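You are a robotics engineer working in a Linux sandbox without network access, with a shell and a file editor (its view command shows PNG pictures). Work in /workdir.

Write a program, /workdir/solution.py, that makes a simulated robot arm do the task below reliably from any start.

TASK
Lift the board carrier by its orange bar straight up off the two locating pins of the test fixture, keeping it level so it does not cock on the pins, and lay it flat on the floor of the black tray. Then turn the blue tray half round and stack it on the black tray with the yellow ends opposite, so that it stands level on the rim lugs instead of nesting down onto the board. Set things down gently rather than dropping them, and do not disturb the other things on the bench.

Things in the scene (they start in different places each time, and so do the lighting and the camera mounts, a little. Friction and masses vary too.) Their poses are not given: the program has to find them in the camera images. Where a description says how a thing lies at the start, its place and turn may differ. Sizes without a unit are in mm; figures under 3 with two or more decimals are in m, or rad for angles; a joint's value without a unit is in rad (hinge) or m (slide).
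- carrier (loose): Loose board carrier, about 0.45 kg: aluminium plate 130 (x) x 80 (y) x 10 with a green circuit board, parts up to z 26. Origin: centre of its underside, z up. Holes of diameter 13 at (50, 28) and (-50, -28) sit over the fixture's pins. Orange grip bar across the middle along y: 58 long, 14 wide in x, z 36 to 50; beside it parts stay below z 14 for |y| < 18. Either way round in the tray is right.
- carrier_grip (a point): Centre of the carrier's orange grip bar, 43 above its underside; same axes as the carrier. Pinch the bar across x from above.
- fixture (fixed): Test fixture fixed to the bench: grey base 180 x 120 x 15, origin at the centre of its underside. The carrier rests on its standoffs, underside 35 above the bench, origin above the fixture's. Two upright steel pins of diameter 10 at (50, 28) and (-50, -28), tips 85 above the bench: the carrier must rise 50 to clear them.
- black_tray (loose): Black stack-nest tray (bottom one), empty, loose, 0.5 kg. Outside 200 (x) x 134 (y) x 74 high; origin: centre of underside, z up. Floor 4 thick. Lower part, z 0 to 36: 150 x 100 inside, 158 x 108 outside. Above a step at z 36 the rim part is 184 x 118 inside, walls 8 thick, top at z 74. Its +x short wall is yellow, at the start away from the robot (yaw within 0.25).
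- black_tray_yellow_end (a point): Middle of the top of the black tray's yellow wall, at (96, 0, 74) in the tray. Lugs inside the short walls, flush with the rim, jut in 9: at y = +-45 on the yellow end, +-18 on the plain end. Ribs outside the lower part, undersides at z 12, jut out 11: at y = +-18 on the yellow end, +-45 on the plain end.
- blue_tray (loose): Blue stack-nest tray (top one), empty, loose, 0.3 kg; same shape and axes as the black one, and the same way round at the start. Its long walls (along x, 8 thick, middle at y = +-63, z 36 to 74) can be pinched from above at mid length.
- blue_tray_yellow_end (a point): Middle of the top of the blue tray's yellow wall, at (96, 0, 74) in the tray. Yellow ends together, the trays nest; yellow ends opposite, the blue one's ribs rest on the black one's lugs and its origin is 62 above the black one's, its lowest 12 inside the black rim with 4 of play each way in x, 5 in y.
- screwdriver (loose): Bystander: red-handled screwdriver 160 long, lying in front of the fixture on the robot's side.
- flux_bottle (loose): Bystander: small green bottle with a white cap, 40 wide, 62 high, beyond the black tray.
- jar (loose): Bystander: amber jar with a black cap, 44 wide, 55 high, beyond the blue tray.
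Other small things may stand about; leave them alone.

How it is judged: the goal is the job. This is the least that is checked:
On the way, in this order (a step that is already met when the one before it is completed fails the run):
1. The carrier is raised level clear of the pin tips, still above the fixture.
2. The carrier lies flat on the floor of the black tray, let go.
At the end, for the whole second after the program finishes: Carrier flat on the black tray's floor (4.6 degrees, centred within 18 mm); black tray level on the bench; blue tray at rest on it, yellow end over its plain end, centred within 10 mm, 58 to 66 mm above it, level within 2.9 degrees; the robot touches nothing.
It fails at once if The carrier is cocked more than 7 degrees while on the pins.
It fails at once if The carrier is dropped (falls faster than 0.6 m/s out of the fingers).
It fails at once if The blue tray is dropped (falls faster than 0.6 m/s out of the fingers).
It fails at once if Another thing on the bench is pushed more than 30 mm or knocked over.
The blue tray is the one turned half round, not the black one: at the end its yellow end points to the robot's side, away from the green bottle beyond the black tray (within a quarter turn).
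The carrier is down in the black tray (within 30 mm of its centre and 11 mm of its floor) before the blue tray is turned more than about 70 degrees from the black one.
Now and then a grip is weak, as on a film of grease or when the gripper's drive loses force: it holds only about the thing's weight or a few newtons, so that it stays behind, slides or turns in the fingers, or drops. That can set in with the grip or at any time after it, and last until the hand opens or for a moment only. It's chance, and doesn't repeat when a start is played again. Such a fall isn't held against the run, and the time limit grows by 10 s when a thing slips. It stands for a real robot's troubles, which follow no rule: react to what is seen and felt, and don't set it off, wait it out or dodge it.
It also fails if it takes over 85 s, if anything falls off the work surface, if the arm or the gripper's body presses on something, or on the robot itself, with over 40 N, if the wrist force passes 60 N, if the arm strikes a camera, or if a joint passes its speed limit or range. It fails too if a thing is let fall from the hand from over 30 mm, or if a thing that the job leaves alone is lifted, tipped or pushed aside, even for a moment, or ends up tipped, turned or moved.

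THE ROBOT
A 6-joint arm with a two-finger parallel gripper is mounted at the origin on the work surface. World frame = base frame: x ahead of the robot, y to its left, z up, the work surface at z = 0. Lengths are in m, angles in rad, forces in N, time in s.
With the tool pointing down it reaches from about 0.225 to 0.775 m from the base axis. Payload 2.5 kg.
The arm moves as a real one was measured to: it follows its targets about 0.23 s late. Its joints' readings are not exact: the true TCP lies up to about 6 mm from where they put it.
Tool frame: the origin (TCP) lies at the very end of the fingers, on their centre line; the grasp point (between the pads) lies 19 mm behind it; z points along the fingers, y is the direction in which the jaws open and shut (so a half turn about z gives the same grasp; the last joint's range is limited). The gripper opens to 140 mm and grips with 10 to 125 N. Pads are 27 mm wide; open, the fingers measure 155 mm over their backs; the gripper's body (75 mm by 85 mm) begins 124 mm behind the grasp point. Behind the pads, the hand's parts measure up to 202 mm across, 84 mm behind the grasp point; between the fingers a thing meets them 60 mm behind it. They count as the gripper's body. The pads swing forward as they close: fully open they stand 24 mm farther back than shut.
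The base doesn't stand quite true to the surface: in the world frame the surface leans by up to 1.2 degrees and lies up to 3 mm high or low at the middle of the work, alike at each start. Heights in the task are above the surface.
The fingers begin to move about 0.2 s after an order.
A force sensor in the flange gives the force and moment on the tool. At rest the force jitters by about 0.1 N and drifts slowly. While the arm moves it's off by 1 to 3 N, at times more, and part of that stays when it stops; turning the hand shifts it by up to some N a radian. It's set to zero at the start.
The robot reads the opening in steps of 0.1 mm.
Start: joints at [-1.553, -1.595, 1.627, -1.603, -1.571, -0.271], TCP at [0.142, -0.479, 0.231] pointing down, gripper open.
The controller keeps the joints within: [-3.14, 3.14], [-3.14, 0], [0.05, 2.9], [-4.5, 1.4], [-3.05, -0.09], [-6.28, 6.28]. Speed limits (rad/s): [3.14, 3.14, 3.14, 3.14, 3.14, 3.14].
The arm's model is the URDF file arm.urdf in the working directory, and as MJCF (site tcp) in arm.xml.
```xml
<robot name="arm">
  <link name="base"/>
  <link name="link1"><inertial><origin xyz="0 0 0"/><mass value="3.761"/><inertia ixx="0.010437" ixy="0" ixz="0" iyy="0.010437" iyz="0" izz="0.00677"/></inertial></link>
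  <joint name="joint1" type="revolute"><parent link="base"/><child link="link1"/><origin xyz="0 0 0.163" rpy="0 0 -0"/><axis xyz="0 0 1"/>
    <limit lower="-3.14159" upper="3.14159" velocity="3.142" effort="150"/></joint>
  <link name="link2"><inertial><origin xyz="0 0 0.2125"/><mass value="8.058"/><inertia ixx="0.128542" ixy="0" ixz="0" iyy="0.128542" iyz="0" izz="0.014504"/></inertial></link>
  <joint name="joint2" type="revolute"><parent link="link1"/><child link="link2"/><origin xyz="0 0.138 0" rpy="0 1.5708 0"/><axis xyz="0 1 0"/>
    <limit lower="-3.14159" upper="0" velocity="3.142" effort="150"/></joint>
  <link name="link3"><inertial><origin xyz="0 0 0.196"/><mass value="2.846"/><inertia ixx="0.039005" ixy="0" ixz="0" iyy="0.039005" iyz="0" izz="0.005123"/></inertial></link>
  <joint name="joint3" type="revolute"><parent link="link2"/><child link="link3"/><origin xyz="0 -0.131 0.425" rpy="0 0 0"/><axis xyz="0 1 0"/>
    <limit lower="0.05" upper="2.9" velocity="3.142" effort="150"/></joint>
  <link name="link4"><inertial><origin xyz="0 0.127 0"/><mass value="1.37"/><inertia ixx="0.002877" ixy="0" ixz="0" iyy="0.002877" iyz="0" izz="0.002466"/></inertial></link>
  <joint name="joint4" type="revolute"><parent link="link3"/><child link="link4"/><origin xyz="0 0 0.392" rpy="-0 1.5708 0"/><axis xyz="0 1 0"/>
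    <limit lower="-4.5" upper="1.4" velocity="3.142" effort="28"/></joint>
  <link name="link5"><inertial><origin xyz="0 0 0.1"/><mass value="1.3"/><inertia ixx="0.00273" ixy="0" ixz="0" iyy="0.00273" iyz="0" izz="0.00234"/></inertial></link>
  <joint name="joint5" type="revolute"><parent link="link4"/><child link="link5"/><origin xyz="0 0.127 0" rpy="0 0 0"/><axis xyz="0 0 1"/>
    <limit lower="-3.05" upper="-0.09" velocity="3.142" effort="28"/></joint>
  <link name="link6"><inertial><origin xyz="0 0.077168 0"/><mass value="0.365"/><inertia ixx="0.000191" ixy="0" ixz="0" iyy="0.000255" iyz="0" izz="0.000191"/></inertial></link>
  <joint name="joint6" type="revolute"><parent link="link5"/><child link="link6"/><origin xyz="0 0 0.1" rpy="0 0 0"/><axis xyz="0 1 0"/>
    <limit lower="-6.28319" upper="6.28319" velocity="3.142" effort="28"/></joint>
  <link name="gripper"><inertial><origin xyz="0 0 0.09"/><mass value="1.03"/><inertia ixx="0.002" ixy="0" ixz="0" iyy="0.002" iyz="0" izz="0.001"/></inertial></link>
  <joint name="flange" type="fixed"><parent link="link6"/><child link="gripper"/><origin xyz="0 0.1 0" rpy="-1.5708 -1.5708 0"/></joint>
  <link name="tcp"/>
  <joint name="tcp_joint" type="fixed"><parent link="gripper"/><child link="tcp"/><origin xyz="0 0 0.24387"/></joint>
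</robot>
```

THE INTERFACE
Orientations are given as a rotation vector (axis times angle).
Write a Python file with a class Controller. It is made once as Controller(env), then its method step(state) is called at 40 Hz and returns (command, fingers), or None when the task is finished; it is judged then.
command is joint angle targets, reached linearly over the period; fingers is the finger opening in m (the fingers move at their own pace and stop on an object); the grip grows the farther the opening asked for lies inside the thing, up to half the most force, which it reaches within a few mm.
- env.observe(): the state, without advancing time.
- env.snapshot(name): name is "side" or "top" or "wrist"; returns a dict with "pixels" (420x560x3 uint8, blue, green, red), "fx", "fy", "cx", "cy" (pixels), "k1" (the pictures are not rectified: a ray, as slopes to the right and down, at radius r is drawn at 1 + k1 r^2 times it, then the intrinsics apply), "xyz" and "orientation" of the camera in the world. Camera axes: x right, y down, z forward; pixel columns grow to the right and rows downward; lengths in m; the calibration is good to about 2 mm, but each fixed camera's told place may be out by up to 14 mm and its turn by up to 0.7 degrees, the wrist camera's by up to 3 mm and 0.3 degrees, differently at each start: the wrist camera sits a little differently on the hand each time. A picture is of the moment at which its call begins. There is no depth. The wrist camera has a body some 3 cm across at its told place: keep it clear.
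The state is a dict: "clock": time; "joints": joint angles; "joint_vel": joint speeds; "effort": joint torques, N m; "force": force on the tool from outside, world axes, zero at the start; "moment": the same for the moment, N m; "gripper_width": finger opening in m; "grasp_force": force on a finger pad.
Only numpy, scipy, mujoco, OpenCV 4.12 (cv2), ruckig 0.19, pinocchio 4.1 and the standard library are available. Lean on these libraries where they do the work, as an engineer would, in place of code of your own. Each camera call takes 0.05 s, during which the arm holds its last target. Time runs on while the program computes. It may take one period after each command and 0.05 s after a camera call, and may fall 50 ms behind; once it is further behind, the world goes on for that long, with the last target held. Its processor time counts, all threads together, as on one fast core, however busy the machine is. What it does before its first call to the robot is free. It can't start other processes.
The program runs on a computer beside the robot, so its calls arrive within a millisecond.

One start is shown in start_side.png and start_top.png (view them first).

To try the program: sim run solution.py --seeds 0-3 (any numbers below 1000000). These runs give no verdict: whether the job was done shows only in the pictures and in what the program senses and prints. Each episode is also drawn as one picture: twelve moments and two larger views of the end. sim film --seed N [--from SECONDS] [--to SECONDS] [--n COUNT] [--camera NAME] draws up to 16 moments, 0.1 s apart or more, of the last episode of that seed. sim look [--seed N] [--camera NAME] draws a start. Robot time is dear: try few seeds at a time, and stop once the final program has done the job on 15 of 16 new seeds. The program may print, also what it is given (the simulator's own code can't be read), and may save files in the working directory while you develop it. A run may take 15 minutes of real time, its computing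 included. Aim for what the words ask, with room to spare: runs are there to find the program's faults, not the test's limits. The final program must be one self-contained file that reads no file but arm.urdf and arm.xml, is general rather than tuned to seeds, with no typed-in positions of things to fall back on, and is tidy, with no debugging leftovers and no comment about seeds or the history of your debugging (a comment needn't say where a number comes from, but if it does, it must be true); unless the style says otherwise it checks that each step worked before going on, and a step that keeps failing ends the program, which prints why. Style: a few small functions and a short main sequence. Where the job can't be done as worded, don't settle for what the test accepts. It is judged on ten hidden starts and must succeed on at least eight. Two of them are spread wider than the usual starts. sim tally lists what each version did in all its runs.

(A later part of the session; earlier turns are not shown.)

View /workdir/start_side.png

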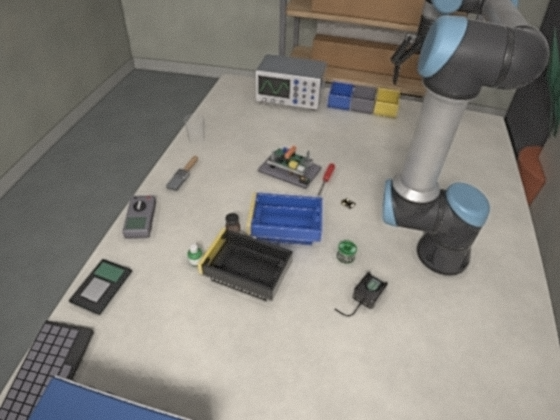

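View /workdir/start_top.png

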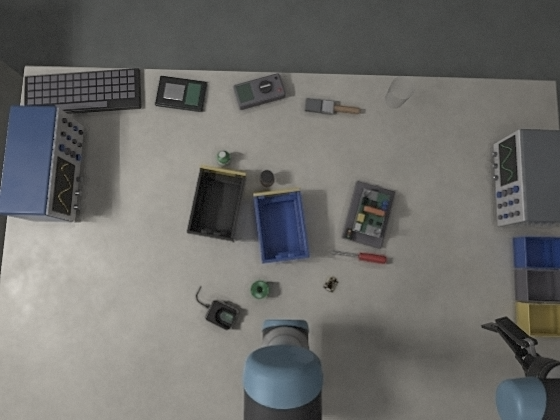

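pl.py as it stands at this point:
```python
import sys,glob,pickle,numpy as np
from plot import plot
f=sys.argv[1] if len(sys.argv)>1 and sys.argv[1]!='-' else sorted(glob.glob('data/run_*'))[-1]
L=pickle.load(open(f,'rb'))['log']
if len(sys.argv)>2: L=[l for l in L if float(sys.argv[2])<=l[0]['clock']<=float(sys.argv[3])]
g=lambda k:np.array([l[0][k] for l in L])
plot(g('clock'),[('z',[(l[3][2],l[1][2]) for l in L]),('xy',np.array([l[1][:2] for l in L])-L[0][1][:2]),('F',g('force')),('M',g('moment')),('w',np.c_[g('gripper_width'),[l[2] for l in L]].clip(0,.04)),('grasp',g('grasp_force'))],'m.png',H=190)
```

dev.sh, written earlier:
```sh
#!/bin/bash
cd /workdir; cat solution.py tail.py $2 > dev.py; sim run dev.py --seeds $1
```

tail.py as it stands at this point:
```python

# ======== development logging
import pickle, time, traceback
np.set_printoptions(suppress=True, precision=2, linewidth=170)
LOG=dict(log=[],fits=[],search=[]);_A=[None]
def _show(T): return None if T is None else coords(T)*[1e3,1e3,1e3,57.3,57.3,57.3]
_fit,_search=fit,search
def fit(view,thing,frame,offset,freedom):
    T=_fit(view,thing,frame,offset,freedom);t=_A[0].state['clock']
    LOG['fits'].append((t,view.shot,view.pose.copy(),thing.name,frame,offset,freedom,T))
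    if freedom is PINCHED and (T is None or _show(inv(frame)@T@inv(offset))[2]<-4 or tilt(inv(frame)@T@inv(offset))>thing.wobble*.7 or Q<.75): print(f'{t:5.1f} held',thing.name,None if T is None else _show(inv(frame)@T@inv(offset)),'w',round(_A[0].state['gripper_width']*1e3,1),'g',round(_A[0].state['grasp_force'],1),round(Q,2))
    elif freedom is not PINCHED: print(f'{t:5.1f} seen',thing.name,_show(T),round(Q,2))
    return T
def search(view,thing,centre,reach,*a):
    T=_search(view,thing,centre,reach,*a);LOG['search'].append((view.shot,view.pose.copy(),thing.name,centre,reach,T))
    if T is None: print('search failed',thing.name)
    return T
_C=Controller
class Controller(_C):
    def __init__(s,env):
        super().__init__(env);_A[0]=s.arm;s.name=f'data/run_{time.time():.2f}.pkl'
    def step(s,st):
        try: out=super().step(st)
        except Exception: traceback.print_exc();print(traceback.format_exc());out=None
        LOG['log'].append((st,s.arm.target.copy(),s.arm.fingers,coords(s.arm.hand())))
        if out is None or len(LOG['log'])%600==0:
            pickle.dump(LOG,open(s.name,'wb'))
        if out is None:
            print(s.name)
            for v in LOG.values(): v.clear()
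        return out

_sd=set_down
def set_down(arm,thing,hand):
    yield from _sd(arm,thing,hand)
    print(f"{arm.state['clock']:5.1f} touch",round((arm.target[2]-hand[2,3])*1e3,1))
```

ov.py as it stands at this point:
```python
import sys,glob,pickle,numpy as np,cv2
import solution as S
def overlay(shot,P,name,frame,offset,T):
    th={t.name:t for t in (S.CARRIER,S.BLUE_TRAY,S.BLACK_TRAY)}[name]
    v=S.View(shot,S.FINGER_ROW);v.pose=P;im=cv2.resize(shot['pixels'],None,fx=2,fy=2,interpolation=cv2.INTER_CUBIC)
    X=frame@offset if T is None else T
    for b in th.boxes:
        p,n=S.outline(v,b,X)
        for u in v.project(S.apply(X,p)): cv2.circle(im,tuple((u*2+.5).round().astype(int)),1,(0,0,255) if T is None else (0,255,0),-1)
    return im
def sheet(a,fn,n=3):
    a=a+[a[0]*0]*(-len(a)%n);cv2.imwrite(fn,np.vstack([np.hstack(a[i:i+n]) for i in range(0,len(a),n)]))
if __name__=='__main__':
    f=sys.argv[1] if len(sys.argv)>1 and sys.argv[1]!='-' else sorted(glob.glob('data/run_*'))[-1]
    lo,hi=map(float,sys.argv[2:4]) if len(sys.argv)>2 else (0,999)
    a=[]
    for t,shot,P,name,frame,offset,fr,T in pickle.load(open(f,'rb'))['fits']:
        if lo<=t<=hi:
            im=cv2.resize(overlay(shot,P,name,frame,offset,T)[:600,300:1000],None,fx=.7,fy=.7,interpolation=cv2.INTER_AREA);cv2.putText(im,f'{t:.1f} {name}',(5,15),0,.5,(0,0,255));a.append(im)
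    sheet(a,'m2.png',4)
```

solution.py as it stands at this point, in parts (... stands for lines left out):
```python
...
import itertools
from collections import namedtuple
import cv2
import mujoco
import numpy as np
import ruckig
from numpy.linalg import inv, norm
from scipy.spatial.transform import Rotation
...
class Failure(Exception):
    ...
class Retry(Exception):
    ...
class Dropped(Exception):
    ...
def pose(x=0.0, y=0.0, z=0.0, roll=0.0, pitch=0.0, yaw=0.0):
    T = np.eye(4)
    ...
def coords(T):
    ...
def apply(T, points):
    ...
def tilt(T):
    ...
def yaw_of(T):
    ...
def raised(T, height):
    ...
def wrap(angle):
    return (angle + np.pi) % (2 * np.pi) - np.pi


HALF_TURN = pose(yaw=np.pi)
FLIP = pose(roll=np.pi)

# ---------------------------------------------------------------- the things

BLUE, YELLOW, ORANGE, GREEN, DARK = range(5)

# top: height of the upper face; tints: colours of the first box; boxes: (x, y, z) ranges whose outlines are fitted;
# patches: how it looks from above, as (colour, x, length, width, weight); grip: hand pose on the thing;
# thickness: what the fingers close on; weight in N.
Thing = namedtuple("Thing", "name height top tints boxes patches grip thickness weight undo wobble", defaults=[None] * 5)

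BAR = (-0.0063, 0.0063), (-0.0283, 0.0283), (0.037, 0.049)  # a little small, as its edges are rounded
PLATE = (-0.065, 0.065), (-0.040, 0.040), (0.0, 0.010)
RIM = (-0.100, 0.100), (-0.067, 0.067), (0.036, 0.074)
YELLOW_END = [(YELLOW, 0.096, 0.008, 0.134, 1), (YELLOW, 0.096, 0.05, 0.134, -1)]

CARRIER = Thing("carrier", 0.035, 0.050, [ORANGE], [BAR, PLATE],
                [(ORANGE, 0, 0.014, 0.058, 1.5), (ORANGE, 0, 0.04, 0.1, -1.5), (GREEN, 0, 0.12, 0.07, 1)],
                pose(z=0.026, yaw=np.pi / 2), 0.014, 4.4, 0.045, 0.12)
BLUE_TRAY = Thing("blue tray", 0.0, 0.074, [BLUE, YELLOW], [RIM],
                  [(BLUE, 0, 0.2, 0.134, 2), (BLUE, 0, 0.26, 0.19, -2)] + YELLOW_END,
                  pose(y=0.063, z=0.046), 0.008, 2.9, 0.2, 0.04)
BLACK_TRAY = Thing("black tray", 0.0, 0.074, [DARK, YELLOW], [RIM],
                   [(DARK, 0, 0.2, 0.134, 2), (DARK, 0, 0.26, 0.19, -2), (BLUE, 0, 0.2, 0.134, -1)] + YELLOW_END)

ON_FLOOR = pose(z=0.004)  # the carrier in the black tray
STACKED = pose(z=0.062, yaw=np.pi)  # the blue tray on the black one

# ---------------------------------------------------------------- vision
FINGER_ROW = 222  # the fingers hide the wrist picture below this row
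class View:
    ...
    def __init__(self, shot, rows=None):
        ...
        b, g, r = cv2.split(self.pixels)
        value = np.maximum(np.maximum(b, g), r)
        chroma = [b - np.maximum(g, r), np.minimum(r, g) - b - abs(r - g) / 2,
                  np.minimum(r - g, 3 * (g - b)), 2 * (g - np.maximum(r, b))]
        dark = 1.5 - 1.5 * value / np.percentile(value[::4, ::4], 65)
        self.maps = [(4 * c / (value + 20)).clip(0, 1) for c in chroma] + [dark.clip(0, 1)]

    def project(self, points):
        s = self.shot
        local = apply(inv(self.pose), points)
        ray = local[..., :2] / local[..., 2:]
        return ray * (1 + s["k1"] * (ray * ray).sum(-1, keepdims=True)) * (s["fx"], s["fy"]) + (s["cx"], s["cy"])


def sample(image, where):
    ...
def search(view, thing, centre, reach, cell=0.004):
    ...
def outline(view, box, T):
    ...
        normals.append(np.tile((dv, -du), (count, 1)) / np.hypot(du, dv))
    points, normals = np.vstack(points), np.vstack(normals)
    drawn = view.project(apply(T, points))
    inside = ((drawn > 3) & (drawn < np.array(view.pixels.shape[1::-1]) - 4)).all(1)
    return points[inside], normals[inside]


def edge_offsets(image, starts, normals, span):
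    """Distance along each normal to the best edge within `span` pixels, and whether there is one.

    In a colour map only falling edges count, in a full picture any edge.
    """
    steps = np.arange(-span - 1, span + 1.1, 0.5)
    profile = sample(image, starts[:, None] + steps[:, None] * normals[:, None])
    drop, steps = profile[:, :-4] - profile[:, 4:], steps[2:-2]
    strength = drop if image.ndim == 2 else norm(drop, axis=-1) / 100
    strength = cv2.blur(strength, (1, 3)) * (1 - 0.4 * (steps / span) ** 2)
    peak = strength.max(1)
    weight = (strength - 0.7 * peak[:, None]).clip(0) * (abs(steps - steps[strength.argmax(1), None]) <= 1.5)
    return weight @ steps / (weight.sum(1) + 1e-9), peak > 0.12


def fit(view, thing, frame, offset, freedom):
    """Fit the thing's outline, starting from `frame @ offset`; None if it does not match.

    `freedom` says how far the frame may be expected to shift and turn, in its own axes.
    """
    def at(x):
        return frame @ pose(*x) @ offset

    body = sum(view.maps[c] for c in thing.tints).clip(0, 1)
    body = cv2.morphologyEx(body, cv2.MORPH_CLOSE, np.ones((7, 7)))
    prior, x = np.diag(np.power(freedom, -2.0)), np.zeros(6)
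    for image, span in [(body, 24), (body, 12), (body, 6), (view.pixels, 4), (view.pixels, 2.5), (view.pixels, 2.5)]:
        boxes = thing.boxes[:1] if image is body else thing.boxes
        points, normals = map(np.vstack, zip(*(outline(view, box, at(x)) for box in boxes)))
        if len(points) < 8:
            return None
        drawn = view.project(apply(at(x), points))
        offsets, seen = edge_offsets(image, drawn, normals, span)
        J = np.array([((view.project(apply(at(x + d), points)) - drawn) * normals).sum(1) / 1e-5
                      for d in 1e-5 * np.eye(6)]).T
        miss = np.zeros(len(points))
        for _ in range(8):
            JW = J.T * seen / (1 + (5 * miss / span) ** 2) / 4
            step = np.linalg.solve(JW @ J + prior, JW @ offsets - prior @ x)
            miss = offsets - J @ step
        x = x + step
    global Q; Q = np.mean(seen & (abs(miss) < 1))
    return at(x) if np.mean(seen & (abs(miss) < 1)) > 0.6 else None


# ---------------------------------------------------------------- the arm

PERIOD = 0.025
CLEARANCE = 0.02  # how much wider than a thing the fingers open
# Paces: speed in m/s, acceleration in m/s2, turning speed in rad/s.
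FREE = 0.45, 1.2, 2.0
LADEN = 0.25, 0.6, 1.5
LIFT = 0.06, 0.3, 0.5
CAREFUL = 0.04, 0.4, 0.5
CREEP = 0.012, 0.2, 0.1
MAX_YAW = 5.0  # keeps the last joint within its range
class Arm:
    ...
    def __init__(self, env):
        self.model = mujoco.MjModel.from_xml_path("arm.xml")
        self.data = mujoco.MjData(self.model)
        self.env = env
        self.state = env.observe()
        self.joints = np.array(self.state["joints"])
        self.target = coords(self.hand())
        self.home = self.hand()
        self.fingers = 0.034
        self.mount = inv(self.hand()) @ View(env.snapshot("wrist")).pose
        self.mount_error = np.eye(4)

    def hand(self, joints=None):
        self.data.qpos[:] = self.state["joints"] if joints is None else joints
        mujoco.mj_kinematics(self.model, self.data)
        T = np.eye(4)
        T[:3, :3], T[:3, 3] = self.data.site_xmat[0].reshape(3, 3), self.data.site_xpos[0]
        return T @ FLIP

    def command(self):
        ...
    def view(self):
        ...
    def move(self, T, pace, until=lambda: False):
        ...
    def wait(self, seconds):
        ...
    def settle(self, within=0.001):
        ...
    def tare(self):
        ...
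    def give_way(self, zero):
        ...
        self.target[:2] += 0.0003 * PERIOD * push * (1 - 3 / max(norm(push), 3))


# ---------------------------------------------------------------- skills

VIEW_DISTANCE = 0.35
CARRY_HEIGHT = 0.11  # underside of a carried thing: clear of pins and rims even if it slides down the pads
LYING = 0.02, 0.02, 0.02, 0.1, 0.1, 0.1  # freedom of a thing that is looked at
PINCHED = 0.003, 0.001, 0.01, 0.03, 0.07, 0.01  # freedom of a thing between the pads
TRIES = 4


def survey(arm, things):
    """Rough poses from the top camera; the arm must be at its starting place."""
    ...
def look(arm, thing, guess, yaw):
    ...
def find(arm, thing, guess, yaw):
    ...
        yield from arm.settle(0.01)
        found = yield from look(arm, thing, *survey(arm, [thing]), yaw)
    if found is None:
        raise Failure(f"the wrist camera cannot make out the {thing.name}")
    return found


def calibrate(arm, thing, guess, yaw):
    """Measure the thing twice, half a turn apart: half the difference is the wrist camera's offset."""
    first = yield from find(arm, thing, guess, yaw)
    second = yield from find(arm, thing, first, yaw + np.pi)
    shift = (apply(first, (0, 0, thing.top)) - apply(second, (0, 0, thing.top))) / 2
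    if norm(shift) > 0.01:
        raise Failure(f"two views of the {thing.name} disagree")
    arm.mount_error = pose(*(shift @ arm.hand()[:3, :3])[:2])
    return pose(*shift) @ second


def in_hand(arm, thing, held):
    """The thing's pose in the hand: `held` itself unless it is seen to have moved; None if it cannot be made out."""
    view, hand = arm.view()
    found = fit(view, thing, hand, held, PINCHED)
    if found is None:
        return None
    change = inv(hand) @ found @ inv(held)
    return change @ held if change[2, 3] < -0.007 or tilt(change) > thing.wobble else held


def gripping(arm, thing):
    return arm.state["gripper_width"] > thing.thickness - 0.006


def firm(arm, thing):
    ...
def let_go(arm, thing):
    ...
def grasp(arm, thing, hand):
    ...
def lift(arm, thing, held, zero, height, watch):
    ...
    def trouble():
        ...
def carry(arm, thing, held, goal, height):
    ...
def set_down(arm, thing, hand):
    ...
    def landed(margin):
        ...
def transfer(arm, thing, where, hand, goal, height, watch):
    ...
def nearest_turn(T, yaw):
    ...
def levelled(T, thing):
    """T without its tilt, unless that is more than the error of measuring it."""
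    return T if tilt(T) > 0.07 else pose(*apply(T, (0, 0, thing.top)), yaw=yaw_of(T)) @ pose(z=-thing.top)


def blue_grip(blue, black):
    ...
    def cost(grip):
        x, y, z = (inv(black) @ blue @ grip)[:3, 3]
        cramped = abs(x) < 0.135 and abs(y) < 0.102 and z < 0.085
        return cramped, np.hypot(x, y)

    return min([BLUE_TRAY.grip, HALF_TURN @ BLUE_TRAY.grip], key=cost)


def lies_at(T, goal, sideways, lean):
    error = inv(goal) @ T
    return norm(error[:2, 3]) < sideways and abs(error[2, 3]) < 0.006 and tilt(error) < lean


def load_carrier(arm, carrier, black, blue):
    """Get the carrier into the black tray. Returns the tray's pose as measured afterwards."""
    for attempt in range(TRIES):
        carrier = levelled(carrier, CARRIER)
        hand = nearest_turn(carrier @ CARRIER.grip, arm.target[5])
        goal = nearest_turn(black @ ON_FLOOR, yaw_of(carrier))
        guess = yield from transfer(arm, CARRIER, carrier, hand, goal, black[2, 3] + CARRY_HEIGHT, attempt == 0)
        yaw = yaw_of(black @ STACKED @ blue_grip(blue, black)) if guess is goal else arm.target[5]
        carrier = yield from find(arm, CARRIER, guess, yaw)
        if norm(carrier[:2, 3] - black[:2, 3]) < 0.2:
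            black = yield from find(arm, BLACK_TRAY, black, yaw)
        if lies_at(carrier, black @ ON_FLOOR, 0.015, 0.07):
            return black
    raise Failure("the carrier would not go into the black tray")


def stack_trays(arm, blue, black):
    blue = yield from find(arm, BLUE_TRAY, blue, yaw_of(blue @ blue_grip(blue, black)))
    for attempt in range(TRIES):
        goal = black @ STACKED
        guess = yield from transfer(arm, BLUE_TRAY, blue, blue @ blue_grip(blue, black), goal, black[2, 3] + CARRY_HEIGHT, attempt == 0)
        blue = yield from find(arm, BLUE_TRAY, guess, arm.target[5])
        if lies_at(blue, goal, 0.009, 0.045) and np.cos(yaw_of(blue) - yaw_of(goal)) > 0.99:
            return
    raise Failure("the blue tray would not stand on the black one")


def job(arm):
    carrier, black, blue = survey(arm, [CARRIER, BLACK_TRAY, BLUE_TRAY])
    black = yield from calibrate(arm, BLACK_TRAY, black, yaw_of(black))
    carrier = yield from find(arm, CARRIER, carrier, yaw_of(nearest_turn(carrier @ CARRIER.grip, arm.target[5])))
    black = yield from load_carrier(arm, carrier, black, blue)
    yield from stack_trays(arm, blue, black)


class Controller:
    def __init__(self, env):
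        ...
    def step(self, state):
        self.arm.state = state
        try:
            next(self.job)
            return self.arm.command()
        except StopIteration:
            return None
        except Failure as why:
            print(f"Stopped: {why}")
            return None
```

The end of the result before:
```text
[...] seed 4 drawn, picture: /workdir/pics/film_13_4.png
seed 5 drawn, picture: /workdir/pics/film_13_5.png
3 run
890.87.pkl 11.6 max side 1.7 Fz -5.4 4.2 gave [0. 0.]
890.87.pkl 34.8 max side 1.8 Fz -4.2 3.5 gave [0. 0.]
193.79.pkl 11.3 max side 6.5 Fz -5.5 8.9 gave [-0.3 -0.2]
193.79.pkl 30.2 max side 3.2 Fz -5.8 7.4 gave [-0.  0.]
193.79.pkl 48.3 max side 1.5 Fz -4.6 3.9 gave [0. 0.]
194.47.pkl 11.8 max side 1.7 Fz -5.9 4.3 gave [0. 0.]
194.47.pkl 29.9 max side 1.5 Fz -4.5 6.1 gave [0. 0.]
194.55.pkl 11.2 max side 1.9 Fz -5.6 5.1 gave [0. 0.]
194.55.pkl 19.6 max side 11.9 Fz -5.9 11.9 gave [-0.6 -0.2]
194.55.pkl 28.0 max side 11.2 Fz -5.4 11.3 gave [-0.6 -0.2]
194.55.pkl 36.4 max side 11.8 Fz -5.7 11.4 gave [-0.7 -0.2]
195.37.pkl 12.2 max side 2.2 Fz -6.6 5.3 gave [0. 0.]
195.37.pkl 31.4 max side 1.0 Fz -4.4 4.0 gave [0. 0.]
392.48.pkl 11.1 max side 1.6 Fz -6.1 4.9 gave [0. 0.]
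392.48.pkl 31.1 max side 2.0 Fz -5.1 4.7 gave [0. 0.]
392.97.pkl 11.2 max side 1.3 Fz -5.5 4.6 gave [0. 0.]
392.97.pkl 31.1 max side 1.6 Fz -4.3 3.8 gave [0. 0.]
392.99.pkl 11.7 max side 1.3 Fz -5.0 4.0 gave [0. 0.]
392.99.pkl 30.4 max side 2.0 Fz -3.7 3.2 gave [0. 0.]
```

```bash
cd /workdir; python3 - <<'E'
s=open('solution.py').read()
def rep(a,b):
    global s
    assert s.count(a)==1,a
    s=s.replace(a,b)
rep('''def lies_at(T, goal, sideways, lean):''','''def lies_at(T, goal, sideways, height, lean):''')
rep("abs(error[2, 3]) < 0.006","abs(error[2, 3]) < height")
rep("ON_FLOOR, 0.015, 0.07)","ON_FLOOR, 0.016, 0.01, 0.1)")
rep("goal, 0.009, 0.045)","goal, 0.009, 0.004, 0.035)")
rep("tilt(T) > 0.07","tilt(T) > 0.1")
open('solution.py','w').write(s)
E
cat > fault.sh <<'E'
#!/bin/bash
# seed thing phase fraction-or-seconds slack(mm) duration
cd /workdir; cat > inj.py <<X
FAULT=('$2','$3',$4,$5,$6)
_on=[None,False]
_ph=globals()[FAULT[1]]
def _wrapped(arm,thing,*a):
    if FAULT[0] in thing.name and _on[0] is None: _on[0]=arm.state['clock']+FAULT[2];_on.append(thing.thickness)
    return (yield from _ph(arm,thing,*a))
globals()[FAULT[1]]=_wrapped
_C2=Controller
class Controller(_C2):
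    def step(s,st):
        out=super().step(st)
        if out and _on[0] is not None and not _on[1] and st['clock']>_on[0]:
            if out[1]>0 or st['clock']>_on[0]+FAULT[4]: _on[1]=True;print('fault from',round(_on[0],2),'to',round(st['clock'],2))
            else: return out[0],_on[2]+FAULT[3]/1e3
        return out
X
./dev.sh $1 inj.py
E
chmod +x fault.sh; ./fault.sh 7 carrier carry 1.0 1 9; python3 pl.py; python3 ov.py - 14 40
```

```text
seed 7: ran (66.44 s, 1.42 s of it while the program computed)
  peaks (forces smoothed over 0.04 s; joint_speed as a share of its limit): {'wrist_N': 8.24, 'joint_speed': 0.75}
  printed:
      3.5 seen black tray [449.42 222.86  -2.86   0.44   0.81   9.59] 1.0
      6.1 seen black tray [452.47 222.    -2.8    0.76   0.51   9.56] 0.97
      8.3 seen carrier [ 570.35 -399.23   25.25   -0.81    0.48   -9.07] 0.99
     17.3 held carrier None w 15.0 g 0.0 0.27
     21.9 touch -8.3
    fault from 15.12 to 21.93
    search failed carrier
     30.6 seen carrier [ 521.18 -168.37    4.27    2.71   -2.77    4.2 ] 0.82
     39.5 held carrier [ -0.33  -0.81 -10.47  -0.16   3.28   0.07] w 10.2 g 61.0 0.97
     43.5 touch 3.1
     46.8 seen carrier [452.98 220.99   2.36  -0.54   0.08   9.72] 0.95
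     47.6 seen black tray [450.9  222.54  -2.85   0.66   0.64   9.55] 0.99
     50.1 seen blue tray [556.74  44.71  -4.62   0.04   1.9    3.19] 0.99
     62.3 touch 1.6
     65.0 seen blue tray [ 453.11  220.66   59.52   -0.24   -0.53 -170.3 ] 1.0
    data/run_1799218474.47.pkl
seed 7 drawn, picture: /workdir/pics/film_14_7.png
1 run
```

View /workdir/m2.png

View /workdir/m.png

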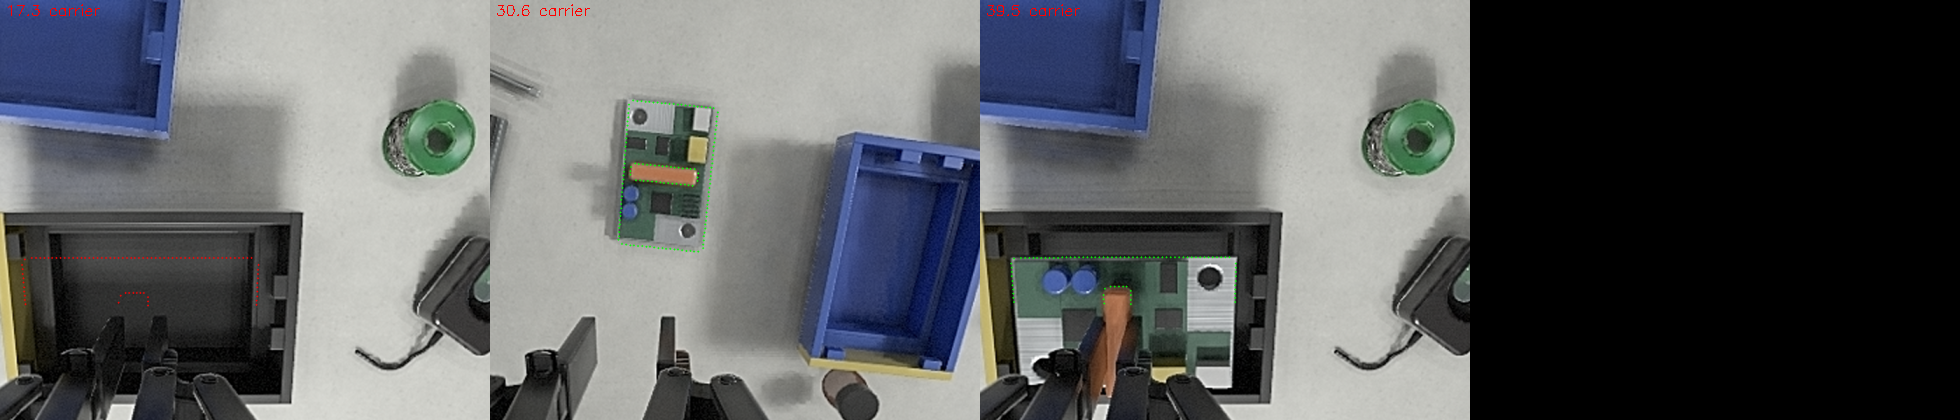

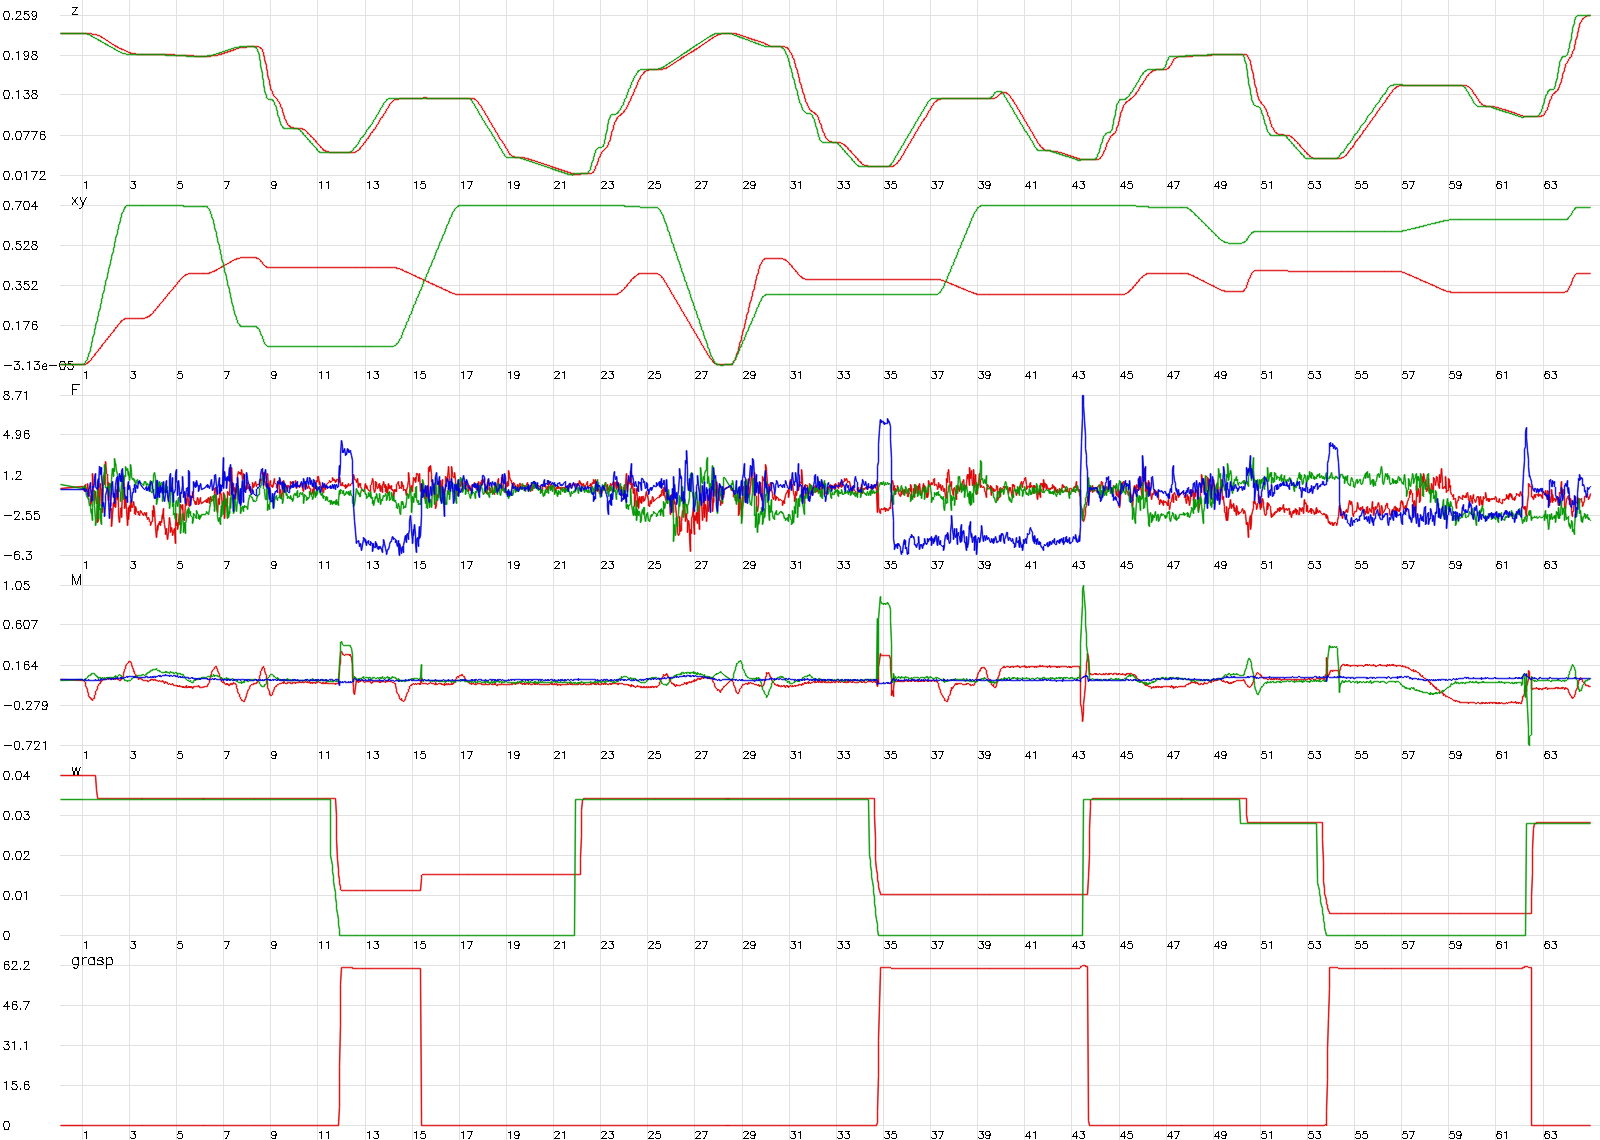

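```bash
cd /workdir; cat > t8.py <<'E'
from ov import *
np.set_printoptions(suppress=True,precision=1,linewidth=200)
K=np.array([1e3]*3+[57.3]*3)
def load():
    D=[]
    for f in sorted(glob.glob('data/run_*')):
        F=pickle.load(open(f,'rb'))['fits'];blk=[x[7] for x in F if x[3]=='black tray' and x[7] is not None and x[7][2,3]<.005][-1]
        for t,shot,P,n,frame,offset,f0,T in F:
            if n=='carrier' and f0[1]>.005 and T is not None:
                inside=np.linalg.norm(T[:2,3]-blk[:2,3])<.03
                D.append((f[-10:-4],t,shot,P,frame,T,blk[2,3]+.004 if inside else np.nan))
    return D
if __name__=='__main__':
  bar=S.CARRIER._replace(boxes=[S.BAR])
  for f,t,shot,P,frame,T,z in load():
    v=S.View(shot,222);v.pose=P
    a=S.fit(v,bar,frame,np.eye(4),(.02,.02,.2,.001,.001,.1));b=S.fit(v,S.CARRIER,frame,np.eye(4),(.02,.02,.2,.1,.1,.1))
    m=v.maps[S.ORANGE];u=v.project(S.apply(T,np.array([0,0,.05]))).astype(int)
    print(f,round(t,1),'true',round(z*1e3,1),'old',round(T[2,3]*1e3,1),'bar',None if a is None else round(a[2,3]*1e3,1),'new',S.coords(b)*K,round(S.Q,2),m[u[1],u[0]])
E
OMP_NUM_THREADS=1 python3 t8.py
```

```text
890.87 5.4 true nan old 27.1 bar 30.9 new [ 606.1 -198.6   27.    -1.3    0.1   -3.7] 0.89 1.0
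890.87 8.0 true nan old 27.8 bar 56.8 new [ 605.9 -196.4   27.8   -0.9    0.    -3.9] 0.92 1.0
890.87 27.4 true 1.5 old 2.9 bar 2.0 new [465.   70.3   3.   -1.   -0.1  -2.5] 0.97 1.0
193.79 5.2 true nan old 33.9 bar 29.8 new [ 424.4  359.5   34.2   -0.9   -1.  -164.2] 0.85 1.0
193.79 7.7 true nan old 33.9 bar 37.1 new [ 419.7  353.7   34.    -0.    -1.5 -164.2] 0.9 1.0
193.79 25.1 true -2.9 old -1.8 bar -2.0 new [ 418.1 -235.7   -1.7    0.5    2.     6.8] 0.94 1.0
193.79 41.5 true -2.9 old -1.0 bar -1.9 new [ 411.5 -238.    -1.5    0.4    1.9    6.3] 0.98 1.0
194.47 5.7 true nan old 26.9 bar 34.0 new [591.6  64.5  26.8   1.1  -0.2 166.5] 0.85 1.0
194.47 8.2 true nan old 26.0 bar 37.5 new [591.8  70.2  25.9   1.5  -0.3 166.4] 0.79 1.0
194.47 23.1 true 1.0 old 2.0 bar 6.0 new [451.9 323.7   2.    0.7  -0.1 166.7] 0.92 1.0
194.55 5.1 true nan old 29.9 bar 45.8 new [387.6 331.6  29.7  -2.3   0.5   3.2] 0.85 1.0
194.55 7.6 true nan old 27.4 bar 39.2 new [385.4 329.8  27.3  -1.7   1.9   2.9] 0.92 1.0
194.55 15.9 true nan old 26.3 bar 39.8 new [387.1 331.1  26.5  -2.    2.    2.7] 0.89 1.0
194.55 24.4 true nan old 27.4 bar 38.3 new [387.7 330.7  28.8  -3.    1.1   2.8] 0.9 1.0
194.55 32.7 true nan old 27.3 bar 36.9 new [387.7 330.6  28.8  -3.4   1.2   2.8] 0.92 1.0
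194.55 41.1 true nan old 28.7 bar 31.9 new [387.6 330.8  28.8  -1.9   1.3   2.8] 0.93 1.0
195.37 6.2 true nan old 28.3 bar 64.7 new [ 411.3 -311.2   28.3   -0.6    0.7  -16.4] 0.96 1.0
195.37 8.7 true nan old 28.7 bar 60.2 new [ 413.8 -307.3   28.7   -1.3    0.3  -16.3] 0.96 1.0
195.37 24.6 true 1.7 old 3.5 bar 11.1 new [ 443.8  285.9    3.5    0.8    0.1 -174.8] 0.97 1.0
392.48 7.5 true nan old 28.7 bar 41.6 new [385.9 330.8  28.4  -2.    1.6   2.7] 0.94 1.0
392.48 24.0 true -4.0 old -3.2 bar -1.5 new [ 514.9 -283.3   -3.2    0.5   -1.4  166.7] 0.95 1.0
392.97 7.5 true nan old 24.8 bar 51.4 new [ 547.2 -299.    24.6   -1.3    1.7   -7.3] 0.9 1.0
392.97 24.2 true -1.9 old -0.4 bar -5.4 new [488.6  64.9  -0.3  -0.7   1.8  -3.5] 0.96 1.0
392.99 8.1 true nan old 24.6 bar 53.7 new [664.2   7.   24.4   1.5  -0.1 166.2] 0.94 1.0
392.99 23.2 true -1.1 old -0.5 bar -0.4 new [482.7 353.1  -0.5  -1.    0.5  -7.3] 0.97 1.0
474.47 8.3 true nan old 25.2 bar 53.0 new [ 570.4 -399.2   25.2   -0.8    0.5   -9.1] 0.99 1.0
474.47 30.6 true nan old 4.3 bar 27.4 new [ 521.5 -169.2    0.9    1.9   -3.2    4.9] 0.86 1.0
474.47 46.8 true 1.1 old 2.4 bar 7.4 new [453.  221.    2.4  -0.5   0.1   9.7] 0.95 1.0
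```

```bash
cd /workdir; cat > t9.py <<'E'
from t8 import *
D=load();a=[]
for i in [1,2,8,11,17,21,25,26]:
    f,t,shot,P,frame,T,z=D[i];v=S.View(shot,222);v.pose=P
    X,Y=np.meshgrid(np.arange(-.075,.075,.0004),np.arange(.05,-.05,-.0004))
    uv=v.project(S.apply(T,np.dstack([X,Y,0*X+.011])))
    im=S.sample(v.pixels,uv).astype(np.uint8);g=(S.sample(v.maps[S.GREEN],uv)*255).astype(np.uint8)
    a+=[np.vstack([im,cv2.cvtColor(g,cv2.COLOR_GRAY2BGR)])]
sheet(a,'m2.png',4)
E
python3 t9.py
```

View /workdir/m2.png

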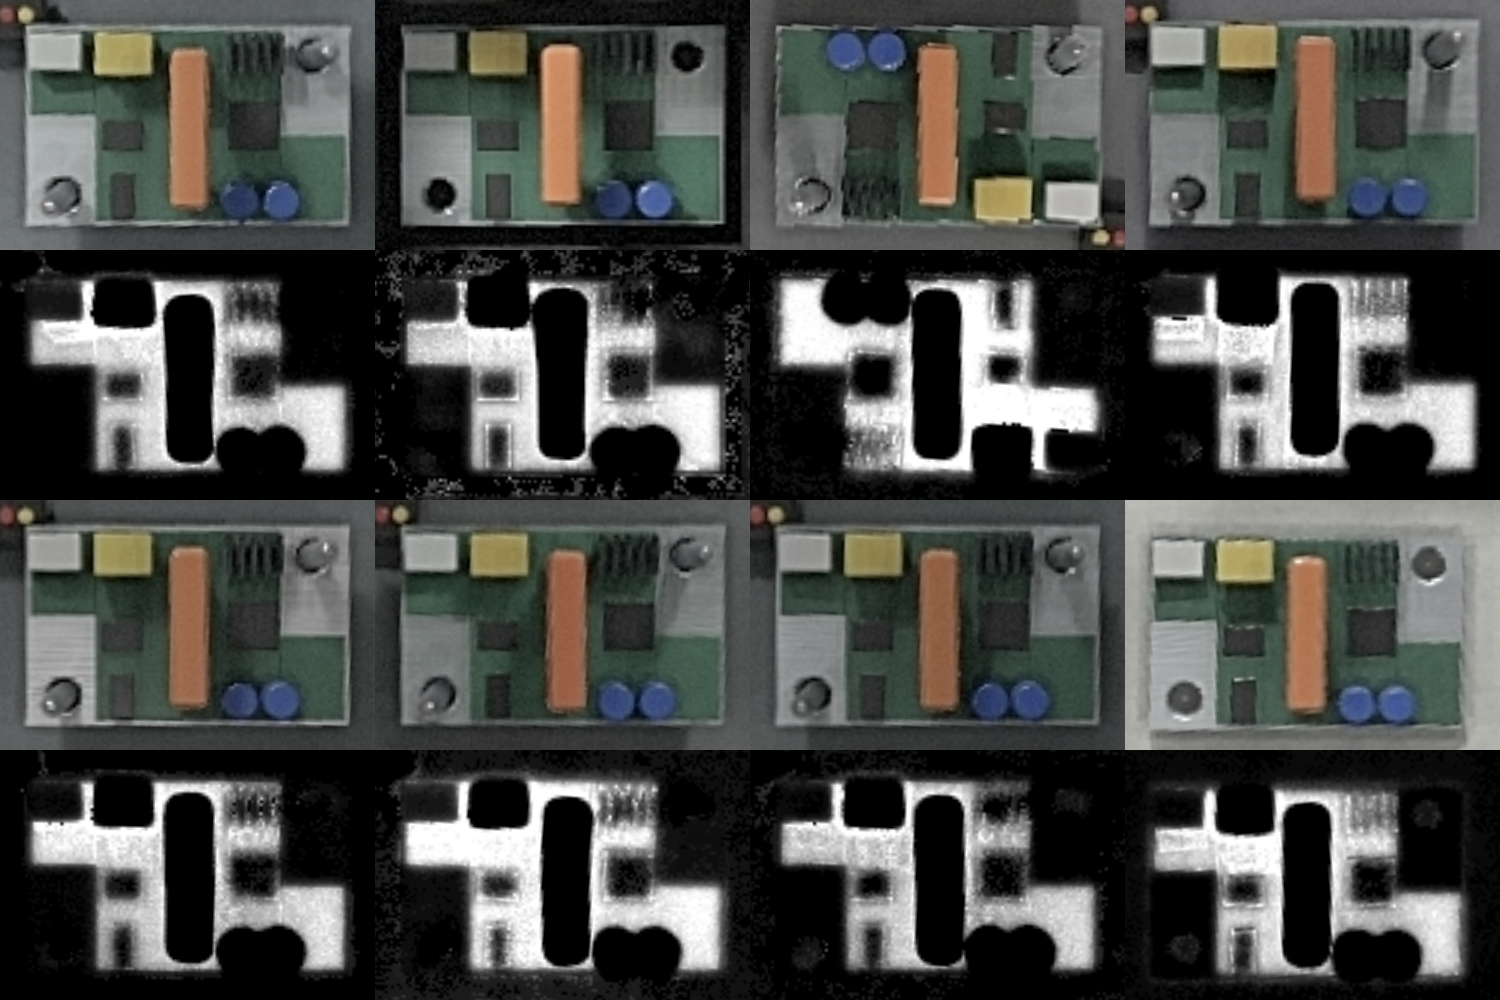

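```bash
cd /workdir; python3 - <<'E'
s=open('solution.py').read()
def rep(a,b):
    global s
    assert s.count(a)==1,a
    s=s.replace(a,b)
a=s.index('def edge_offsets'); b=s.index('# ---------------------------------------------------------------- the arm')
s=s[:a]+'''def edge_offsets(image, starts, normals, span):
    """Distance along each normal to the best edge within `span` pixels, NaN where there is none.

    In a colour map only falling edges count, in a full picture any edge.
    """
    steps = np.arange(-span - 1, span + 1.1, 0.5)
    profile = sample(image, starts[:, None] + steps[:, None] * normals[:, None])
    drop, steps = profile[:, :-4] - profile[:, 4:], steps[2:-2]
    strength = drop if image.ndim == 2 else norm(drop, axis=-1) / 100
    strength = cv2.blur(strength, (1, 3)) * (1 - 0.4 * (steps / span) ** 2)
    peak = strength.max(1)
    weight = (strength - 0.7 * peak[:, None]).clip(0) * (abs(steps - steps[strength.argmax(1), None]) <= 1.5)
    return np.where(peak > 0.12, weight @ steps / (weight.sum(1) + 1e-9), np.nan)


def edge_equations(view, box, tints, poses, span):
    """One row for each outline point: how far it moves from the first pose to the others, and its edge offset."""
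    points, normals = outline(view, box, poses[0])
    if not len(points):
        return np.empty((0, len(poses)))
    drawn = [view.project(apply(T, points)) for T in poses]
    image = view.region(tints) if span > 4 else view.pixels
    moves = [((other - drawn[0]) * normals).sum(1) for other in drawn[1:]]
    return np.column_stack([*moves, edge_offsets(image, drawn[0], normals, span)])


def fit(views, thing, frame, offset, freedom):
    """Fit the thing's outline, starting from `frame @ offset`; None if it does not match.

    `freedom` says how far the frame may be expected to shift and turn, in its own axes.
    """
    prior, x, nudge = np.diag(np.power(freedom, -2.0)), np.zeros(6), 1e-5
    for span in 24, 16, 10, 6, 4, 2.5, 2.5:
        poses = [frame @ pose(*x + d) @ offset for d in nudge * np.eye(7, 6, -1)]
        rows = np.vstack([edge_equations(view, *part, poses, span) for view in views for part in thing.parts])
        seen = rows[np.isfinite(rows[:, 6])]
        if len(seen) < 8:
            return None
        J, offsets, miss = seen[:, :6] / nudge, seen[:, 6], 0
        for _ in range(8):
            weighted = J.T / (1 + (5 * miss / span) ** 2) / 4
            step = np.linalg.solve(weighted @ J + prior, weighted @ offsets - prior @ x)
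            miss = offsets - J @ step
        x = x + step
    global Q; Q = np.sum(abs(miss) < 1) / len(rows)
    return frame @ pose(*x) @ offset if np.sum(abs(miss) < 1) > 0.6 * len(rows) else None


'''+s[b:]
rep('''    def project(self''','''    def region(self, tints):
        """A 0..1 map of where the picture has any of these colours, with small gaps closed."""
        return cv2.morphologyEx(sum(self.maps[c] for c in tints).clip(0, 1), cv2.MORPH_CLOSE, np.ones((7, 7)))

    def project(self''')
rep('top tints boxes patches','top parts patches')
rep('[ORANGE], [BAR, PLATE]','[(BAR, [ORANGE]), (PLATE, [GREEN])]')
rep('[BLUE, YELLOW], [RIM]','[(RIM, [BLUE, YELLOW])]')
rep('[DARK, YELLOW], [RIM]','[(RIM, [DARK, YELLOW])]')
rep('fit(view, thing, hand,','fit([view], thing, hand,')
a=s.index('def look('); b=s.index('def calibrate')
s=s[:a]+'''def view_from(arm, point, yaw):
    """Take a wrist picture from straight above the point, with the hand at `yaw`."""
    camera = pose(*point, yaw=yaw) @ pose(x=-0.015, z=VIEW_DISTANCE)
    yield from arm.move(camera @ pose(*-arm.mount[:3, 3]), FREE)
    yield from arm.settle()
    return arm.view()[0]


def look(arm, thing, guess, yaw, stereo):
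    """Measure the thing with the wrist camera; None if it cannot be made out."""
    for _ in range(3):
        centre = guess[:3, 3]
        views = [(yield from view_from(arm, centre + (0, 0, thing.top), yaw))]
        guess = search(views[0], thing, centre, (0.08, 0.08))
        if guess is None:
            return None
        if norm(guess[:3, 3] - centre) < 0.035:
            if stereo:
                aside = nearest_turn(guess, yaw + np.pi / 2)
                views.append((yield from view_from(arm, apply(aside, (-0.11, 0, thing.top)), yaw_of(aside) - np.pi / 2)))
            found = fit(views, thing, raised(guess, thing.top), pose(z=-thing.top), LYING)
            if found is not None:
                return found
    return None


def find(arm, thing, guess, yaw, stereo=False):
    """Look for the thing near the guess, and failing that on the whole bench."""
    found = yield from look(arm, thing, guess, yaw, stereo)
    if found is None:
        yield from arm.move(arm.home, FREE)
        yield from arm.settle(0.01)
        found = yield from look(arm, thing, *survey(arm, [thing]), yaw, stereo)
    if found is None:
        raise Failure(f"the wrist camera cannot make out the {thing.name}")
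    return found


'''+s[b:]
rep("LYING = 0.02, 0.02, 0.02, 0.1, 0.1, 0.1","LYING = 0.05, 0.05, 0.05, 0.1, 0.1, 0.1")
rep("carrier @ CARRIER.grip, arm.target[5])))\n","carrier @ CARRIER.grip, arm.target[5])), stereo=True)\n")
rep("find(arm, CARRIER, guess, yaw)","find(arm, CARRIER, guess, yaw, stereo=guess is not goal)")
rep('''    return arm.state["gripper_width"] > thing.thickness - 0.006
''','''    return arm.state["gripper_width"] > thing.thickness - 0.006 and arm.state["clock"] - arm.last_squeeze < 0.25
''')
rep("        self.arm.state = state\n","        self.arm.update(state)\n")
rep("        self.state = env.observe()\n","        self.last_squeeze = -np.inf\n        self.update(env.observe())\n")
rep('''    def hand(self''','''    def update(self, state):
        self.state = state
        if state["grasp_force"] > 0.1:
            self.last_squeeze = state["clock"]

    def hand(self''')
open('solution.py','w').write(s)
t=open('tail.py').read()
t=t.replace("def fit(view,","def fit(views,").replace("_fit(view,thing","_fit(views,thing").replace("    LOG['fits'].append((t,view.shot","    for view in views: LOG['fits'].append((t,view.shot")
open('tail.py','w').write(t)
t=open('ov.py').read().replace("for b in th.boxes:","for b,_ in th.parts:")
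open('ov.py','w').write(t)
E
cat > t10.py <<'E'
from t8 import *
rng=np.random.default_rng(0);D=load();E=[]
for f,t,shot,P,frame,T,z in D:
    v=S.View(shot,222);v.pose=P;o=[]
    for k in range(6):
        G=S.raised(T,.05+rng.uniform(-.035,.035))@S.pose(*rng.uniform(-.003,.003,2),0,*rng.uniform(-.25,.25,2)*(k>2),rng.uniform(-.06,.06))
        b=S.fit([v],S.CARRIER,G,S.pose(z=-.05),S.LYING)
        o.append('None' if b is None else f'{(b[2,3]-T[2,3])*1e3:5.1f}/{S.tilt(S.inv(b)@T)*57.3:4.1f}/{S.Q:.2f}')
    print(f,round(t),*o,sep='  ')
E
OMP_NUM_THREADS=1 python3 t10.py
cat > t11.py <<'E'
from ov import *
np.set_printoptions(suppress=True,precision=1,linewidth=170)
TH={t.name:t for t in (S.CARRIER,S.BLUE_TRAY,S.BLACK_TRAY)}
K=np.array([1e3]*3+[57.3]*3)
F=[x for f in sorted(glob.glob('data/run_*')) for x in pickle.load(open(f,'rb'))['fits']]
import time
for name,dz in [('carrier',0),('carrier',.01),('carrier',.018),('blue tray',0),('blue tray',.018)]:
    out=[];t0=time.process_time()
    for t,shot,P,n,frame,offset,f0,T in F:
        if f0[1]>.005 or n!=name or T is None: continue
        v=S.View(shot,222);v.pose=P;o=S.raised(offset,dz)
        T=S.fit([v],TH[n],frame,o,S.PINCHED)
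        out.append(np.full(6,np.nan) if T is None else S.coords(S.inv(frame)@T@S.inv(o))*K)
    out=np.array(out);print(name,dz,'none',np.isnan(out[:,0]).sum(),'/',len(out),(time.process_time()-t0)/len(out),'\n   min',np.nanmin(out,0),'max',np.nanmax(out,0),'mean',np.nanmean(out,0))
E
OMP_NUM_THREADS=1 python3 t11.py
```

```text
890.87  5  -55.2/12.2/0.72  -86.8/21.4/0.79   -0.2/ 0.4/0.89  None    0.4/10.6/0.81  None
890.87  8  -82.7/21.3/0.71  None  None  -82.9/21.7/0.75  None  None
890.87  27  -80.7/21.2/0.81   -0.1/ 0.1/0.97  -81.1/21.2/0.80  None  None  -80.0/21.3/0.80
193.79  5  None   -5.8/ 2.0/0.85  None  None  -90.3/19.7/0.78  -97.3/20.0/0.73
193.79  8  None  -96.8/18.9/0.72   -6.1/ 1.0/0.80  None  None  -87.2/23.4/0.78
193.79  25   -0.0/ 0.1/0.94  -48.2/10.3/0.62   -0.1/ 0.1/0.93    0.0/ 0.6/0.94  None  None
193.79  41   -1.5/ 0.3/0.96   -1.5/ 0.3/0.96   -1.5/ 0.3/0.95   -1.7/ 1.3/0.94   -1.5/ 0.2/0.95   -1.6/ 1.4/0.94
194.47  6  -42.8/ 9.4/0.65  None  None    2.4/27.0/0.67  None  None
194.47  8  None  None   -0.3/ 0.6/0.82  None  -79.5/20.7/0.71  None
194.47  23   -0.1/ 0.1/0.91   -0.2/ 0.1/0.89   -8.7/ 0.5/0.66  -36.6/27.7/0.71  None  None
194.55  5   -4.4/ 1.3/0.87  None  None  None  None  None
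194.55  8  None  None  None    0.1/ 3.8/0.92  None  -77.9/20.7/0.67
194.55  16  None  None  -86.7/20.5/0.72  None  None   -3.4/27.9/0.74
194.55  24  -80.0/21.2/0.79  None  None   -5.1/27.2/0.76  None  None
194.55  33  None  None  -87.8/20.1/0.74  None  None   -5.0/27.3/0.75
194.55  41   -1.2/ 0.6/0.95  -88.2/20.1/0.80  -81.2/21.0/0.78   -6.9/27.1/0.68  None   -6.6/27.0/0.76
195.37  6   -0.2/ 0.1/0.95  None  None  None  None  None
195.37  9  None  None  None  None  None  None
195.37  25  -20.2/25.5/0.76   -0.1/ 0.1/0.96   -0.1/ 0.1/0.96  -19.2/26.3/0.74  -20.6/26.2/0.76  -20.0/26.1/0.73
392.48  7  None  -34.5/ 8.7/0.61  None  None  None  None
392.48  24  None  None  None  None  None  None
392.97  8  None  None  None  None  None  None
392.97  24  None  None  None  -96.1/25.3/0.75  None  -92.5/24.4/0.65
392.99  8   -0.4/ 0.2/0.92  None  None  None  None  None
392.99  23  None  None  None  None  None  None
474.47  8   -0.3/ 0.2/0.95  None   -0.4/ 0.2/0.96  None  None  None
474.47  31  None  None  None  None  -73.0/20.6/0.86  None
474.47  47  None  None  None  None  -83.6/21.4/0.62  None
carrier 0 none 0 / 39 0.013973360794871796 
   min [ -3.5  -1.2 -10.5  -1.2  -1.9  -0.4] max [ 0.7  0.2 10.7  0.9  6.2  0.2] mean [-1.4 -0.5  1.6 -0.3  3.7  0. ]
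carrier 0.01 none 0 / 39 0.014835652743589743 
   min [ -3.4  -1.4 -20.1  -1.1  -1.7  -0.4] max [1.1 0.2 1.2 1.  6.4 0.2] mean [-1.9 -0.6 -7.7 -0.2  4.1  0. ]
carrier 0.018 none 0 / 39 0.01386009492307692 
   min [ -3.7  -1.4 -27.6  -0.9  -1.3  -0.2] max [ 1.2  0.2 -6.3  1.   6.4  0.3] mean [ -2.3  -0.6 -14.7   0.    4.2   0. ]
blue tray 0 none 0 / 68 0.009788817411764706 
   min [-1.  -1.3 -2.9 -0.2 -0.9 -0.3] max [1.6 0.3 1.5 0.8 1.3 0.1] mean [ 0.6 -0.5 -0.1  0.4  0.  -0. ]
blue tray 0.018 none 0 / 68 0.009916850308823525 
   min [ -1.2  -0.7 -18.9   0.2  -0.5  -0.2] max [  1.3   0.4 -14.4   1.6   1.    0.2] mean [  0.3  -0.1 -16.7   1.1   0.2   0. ]
```

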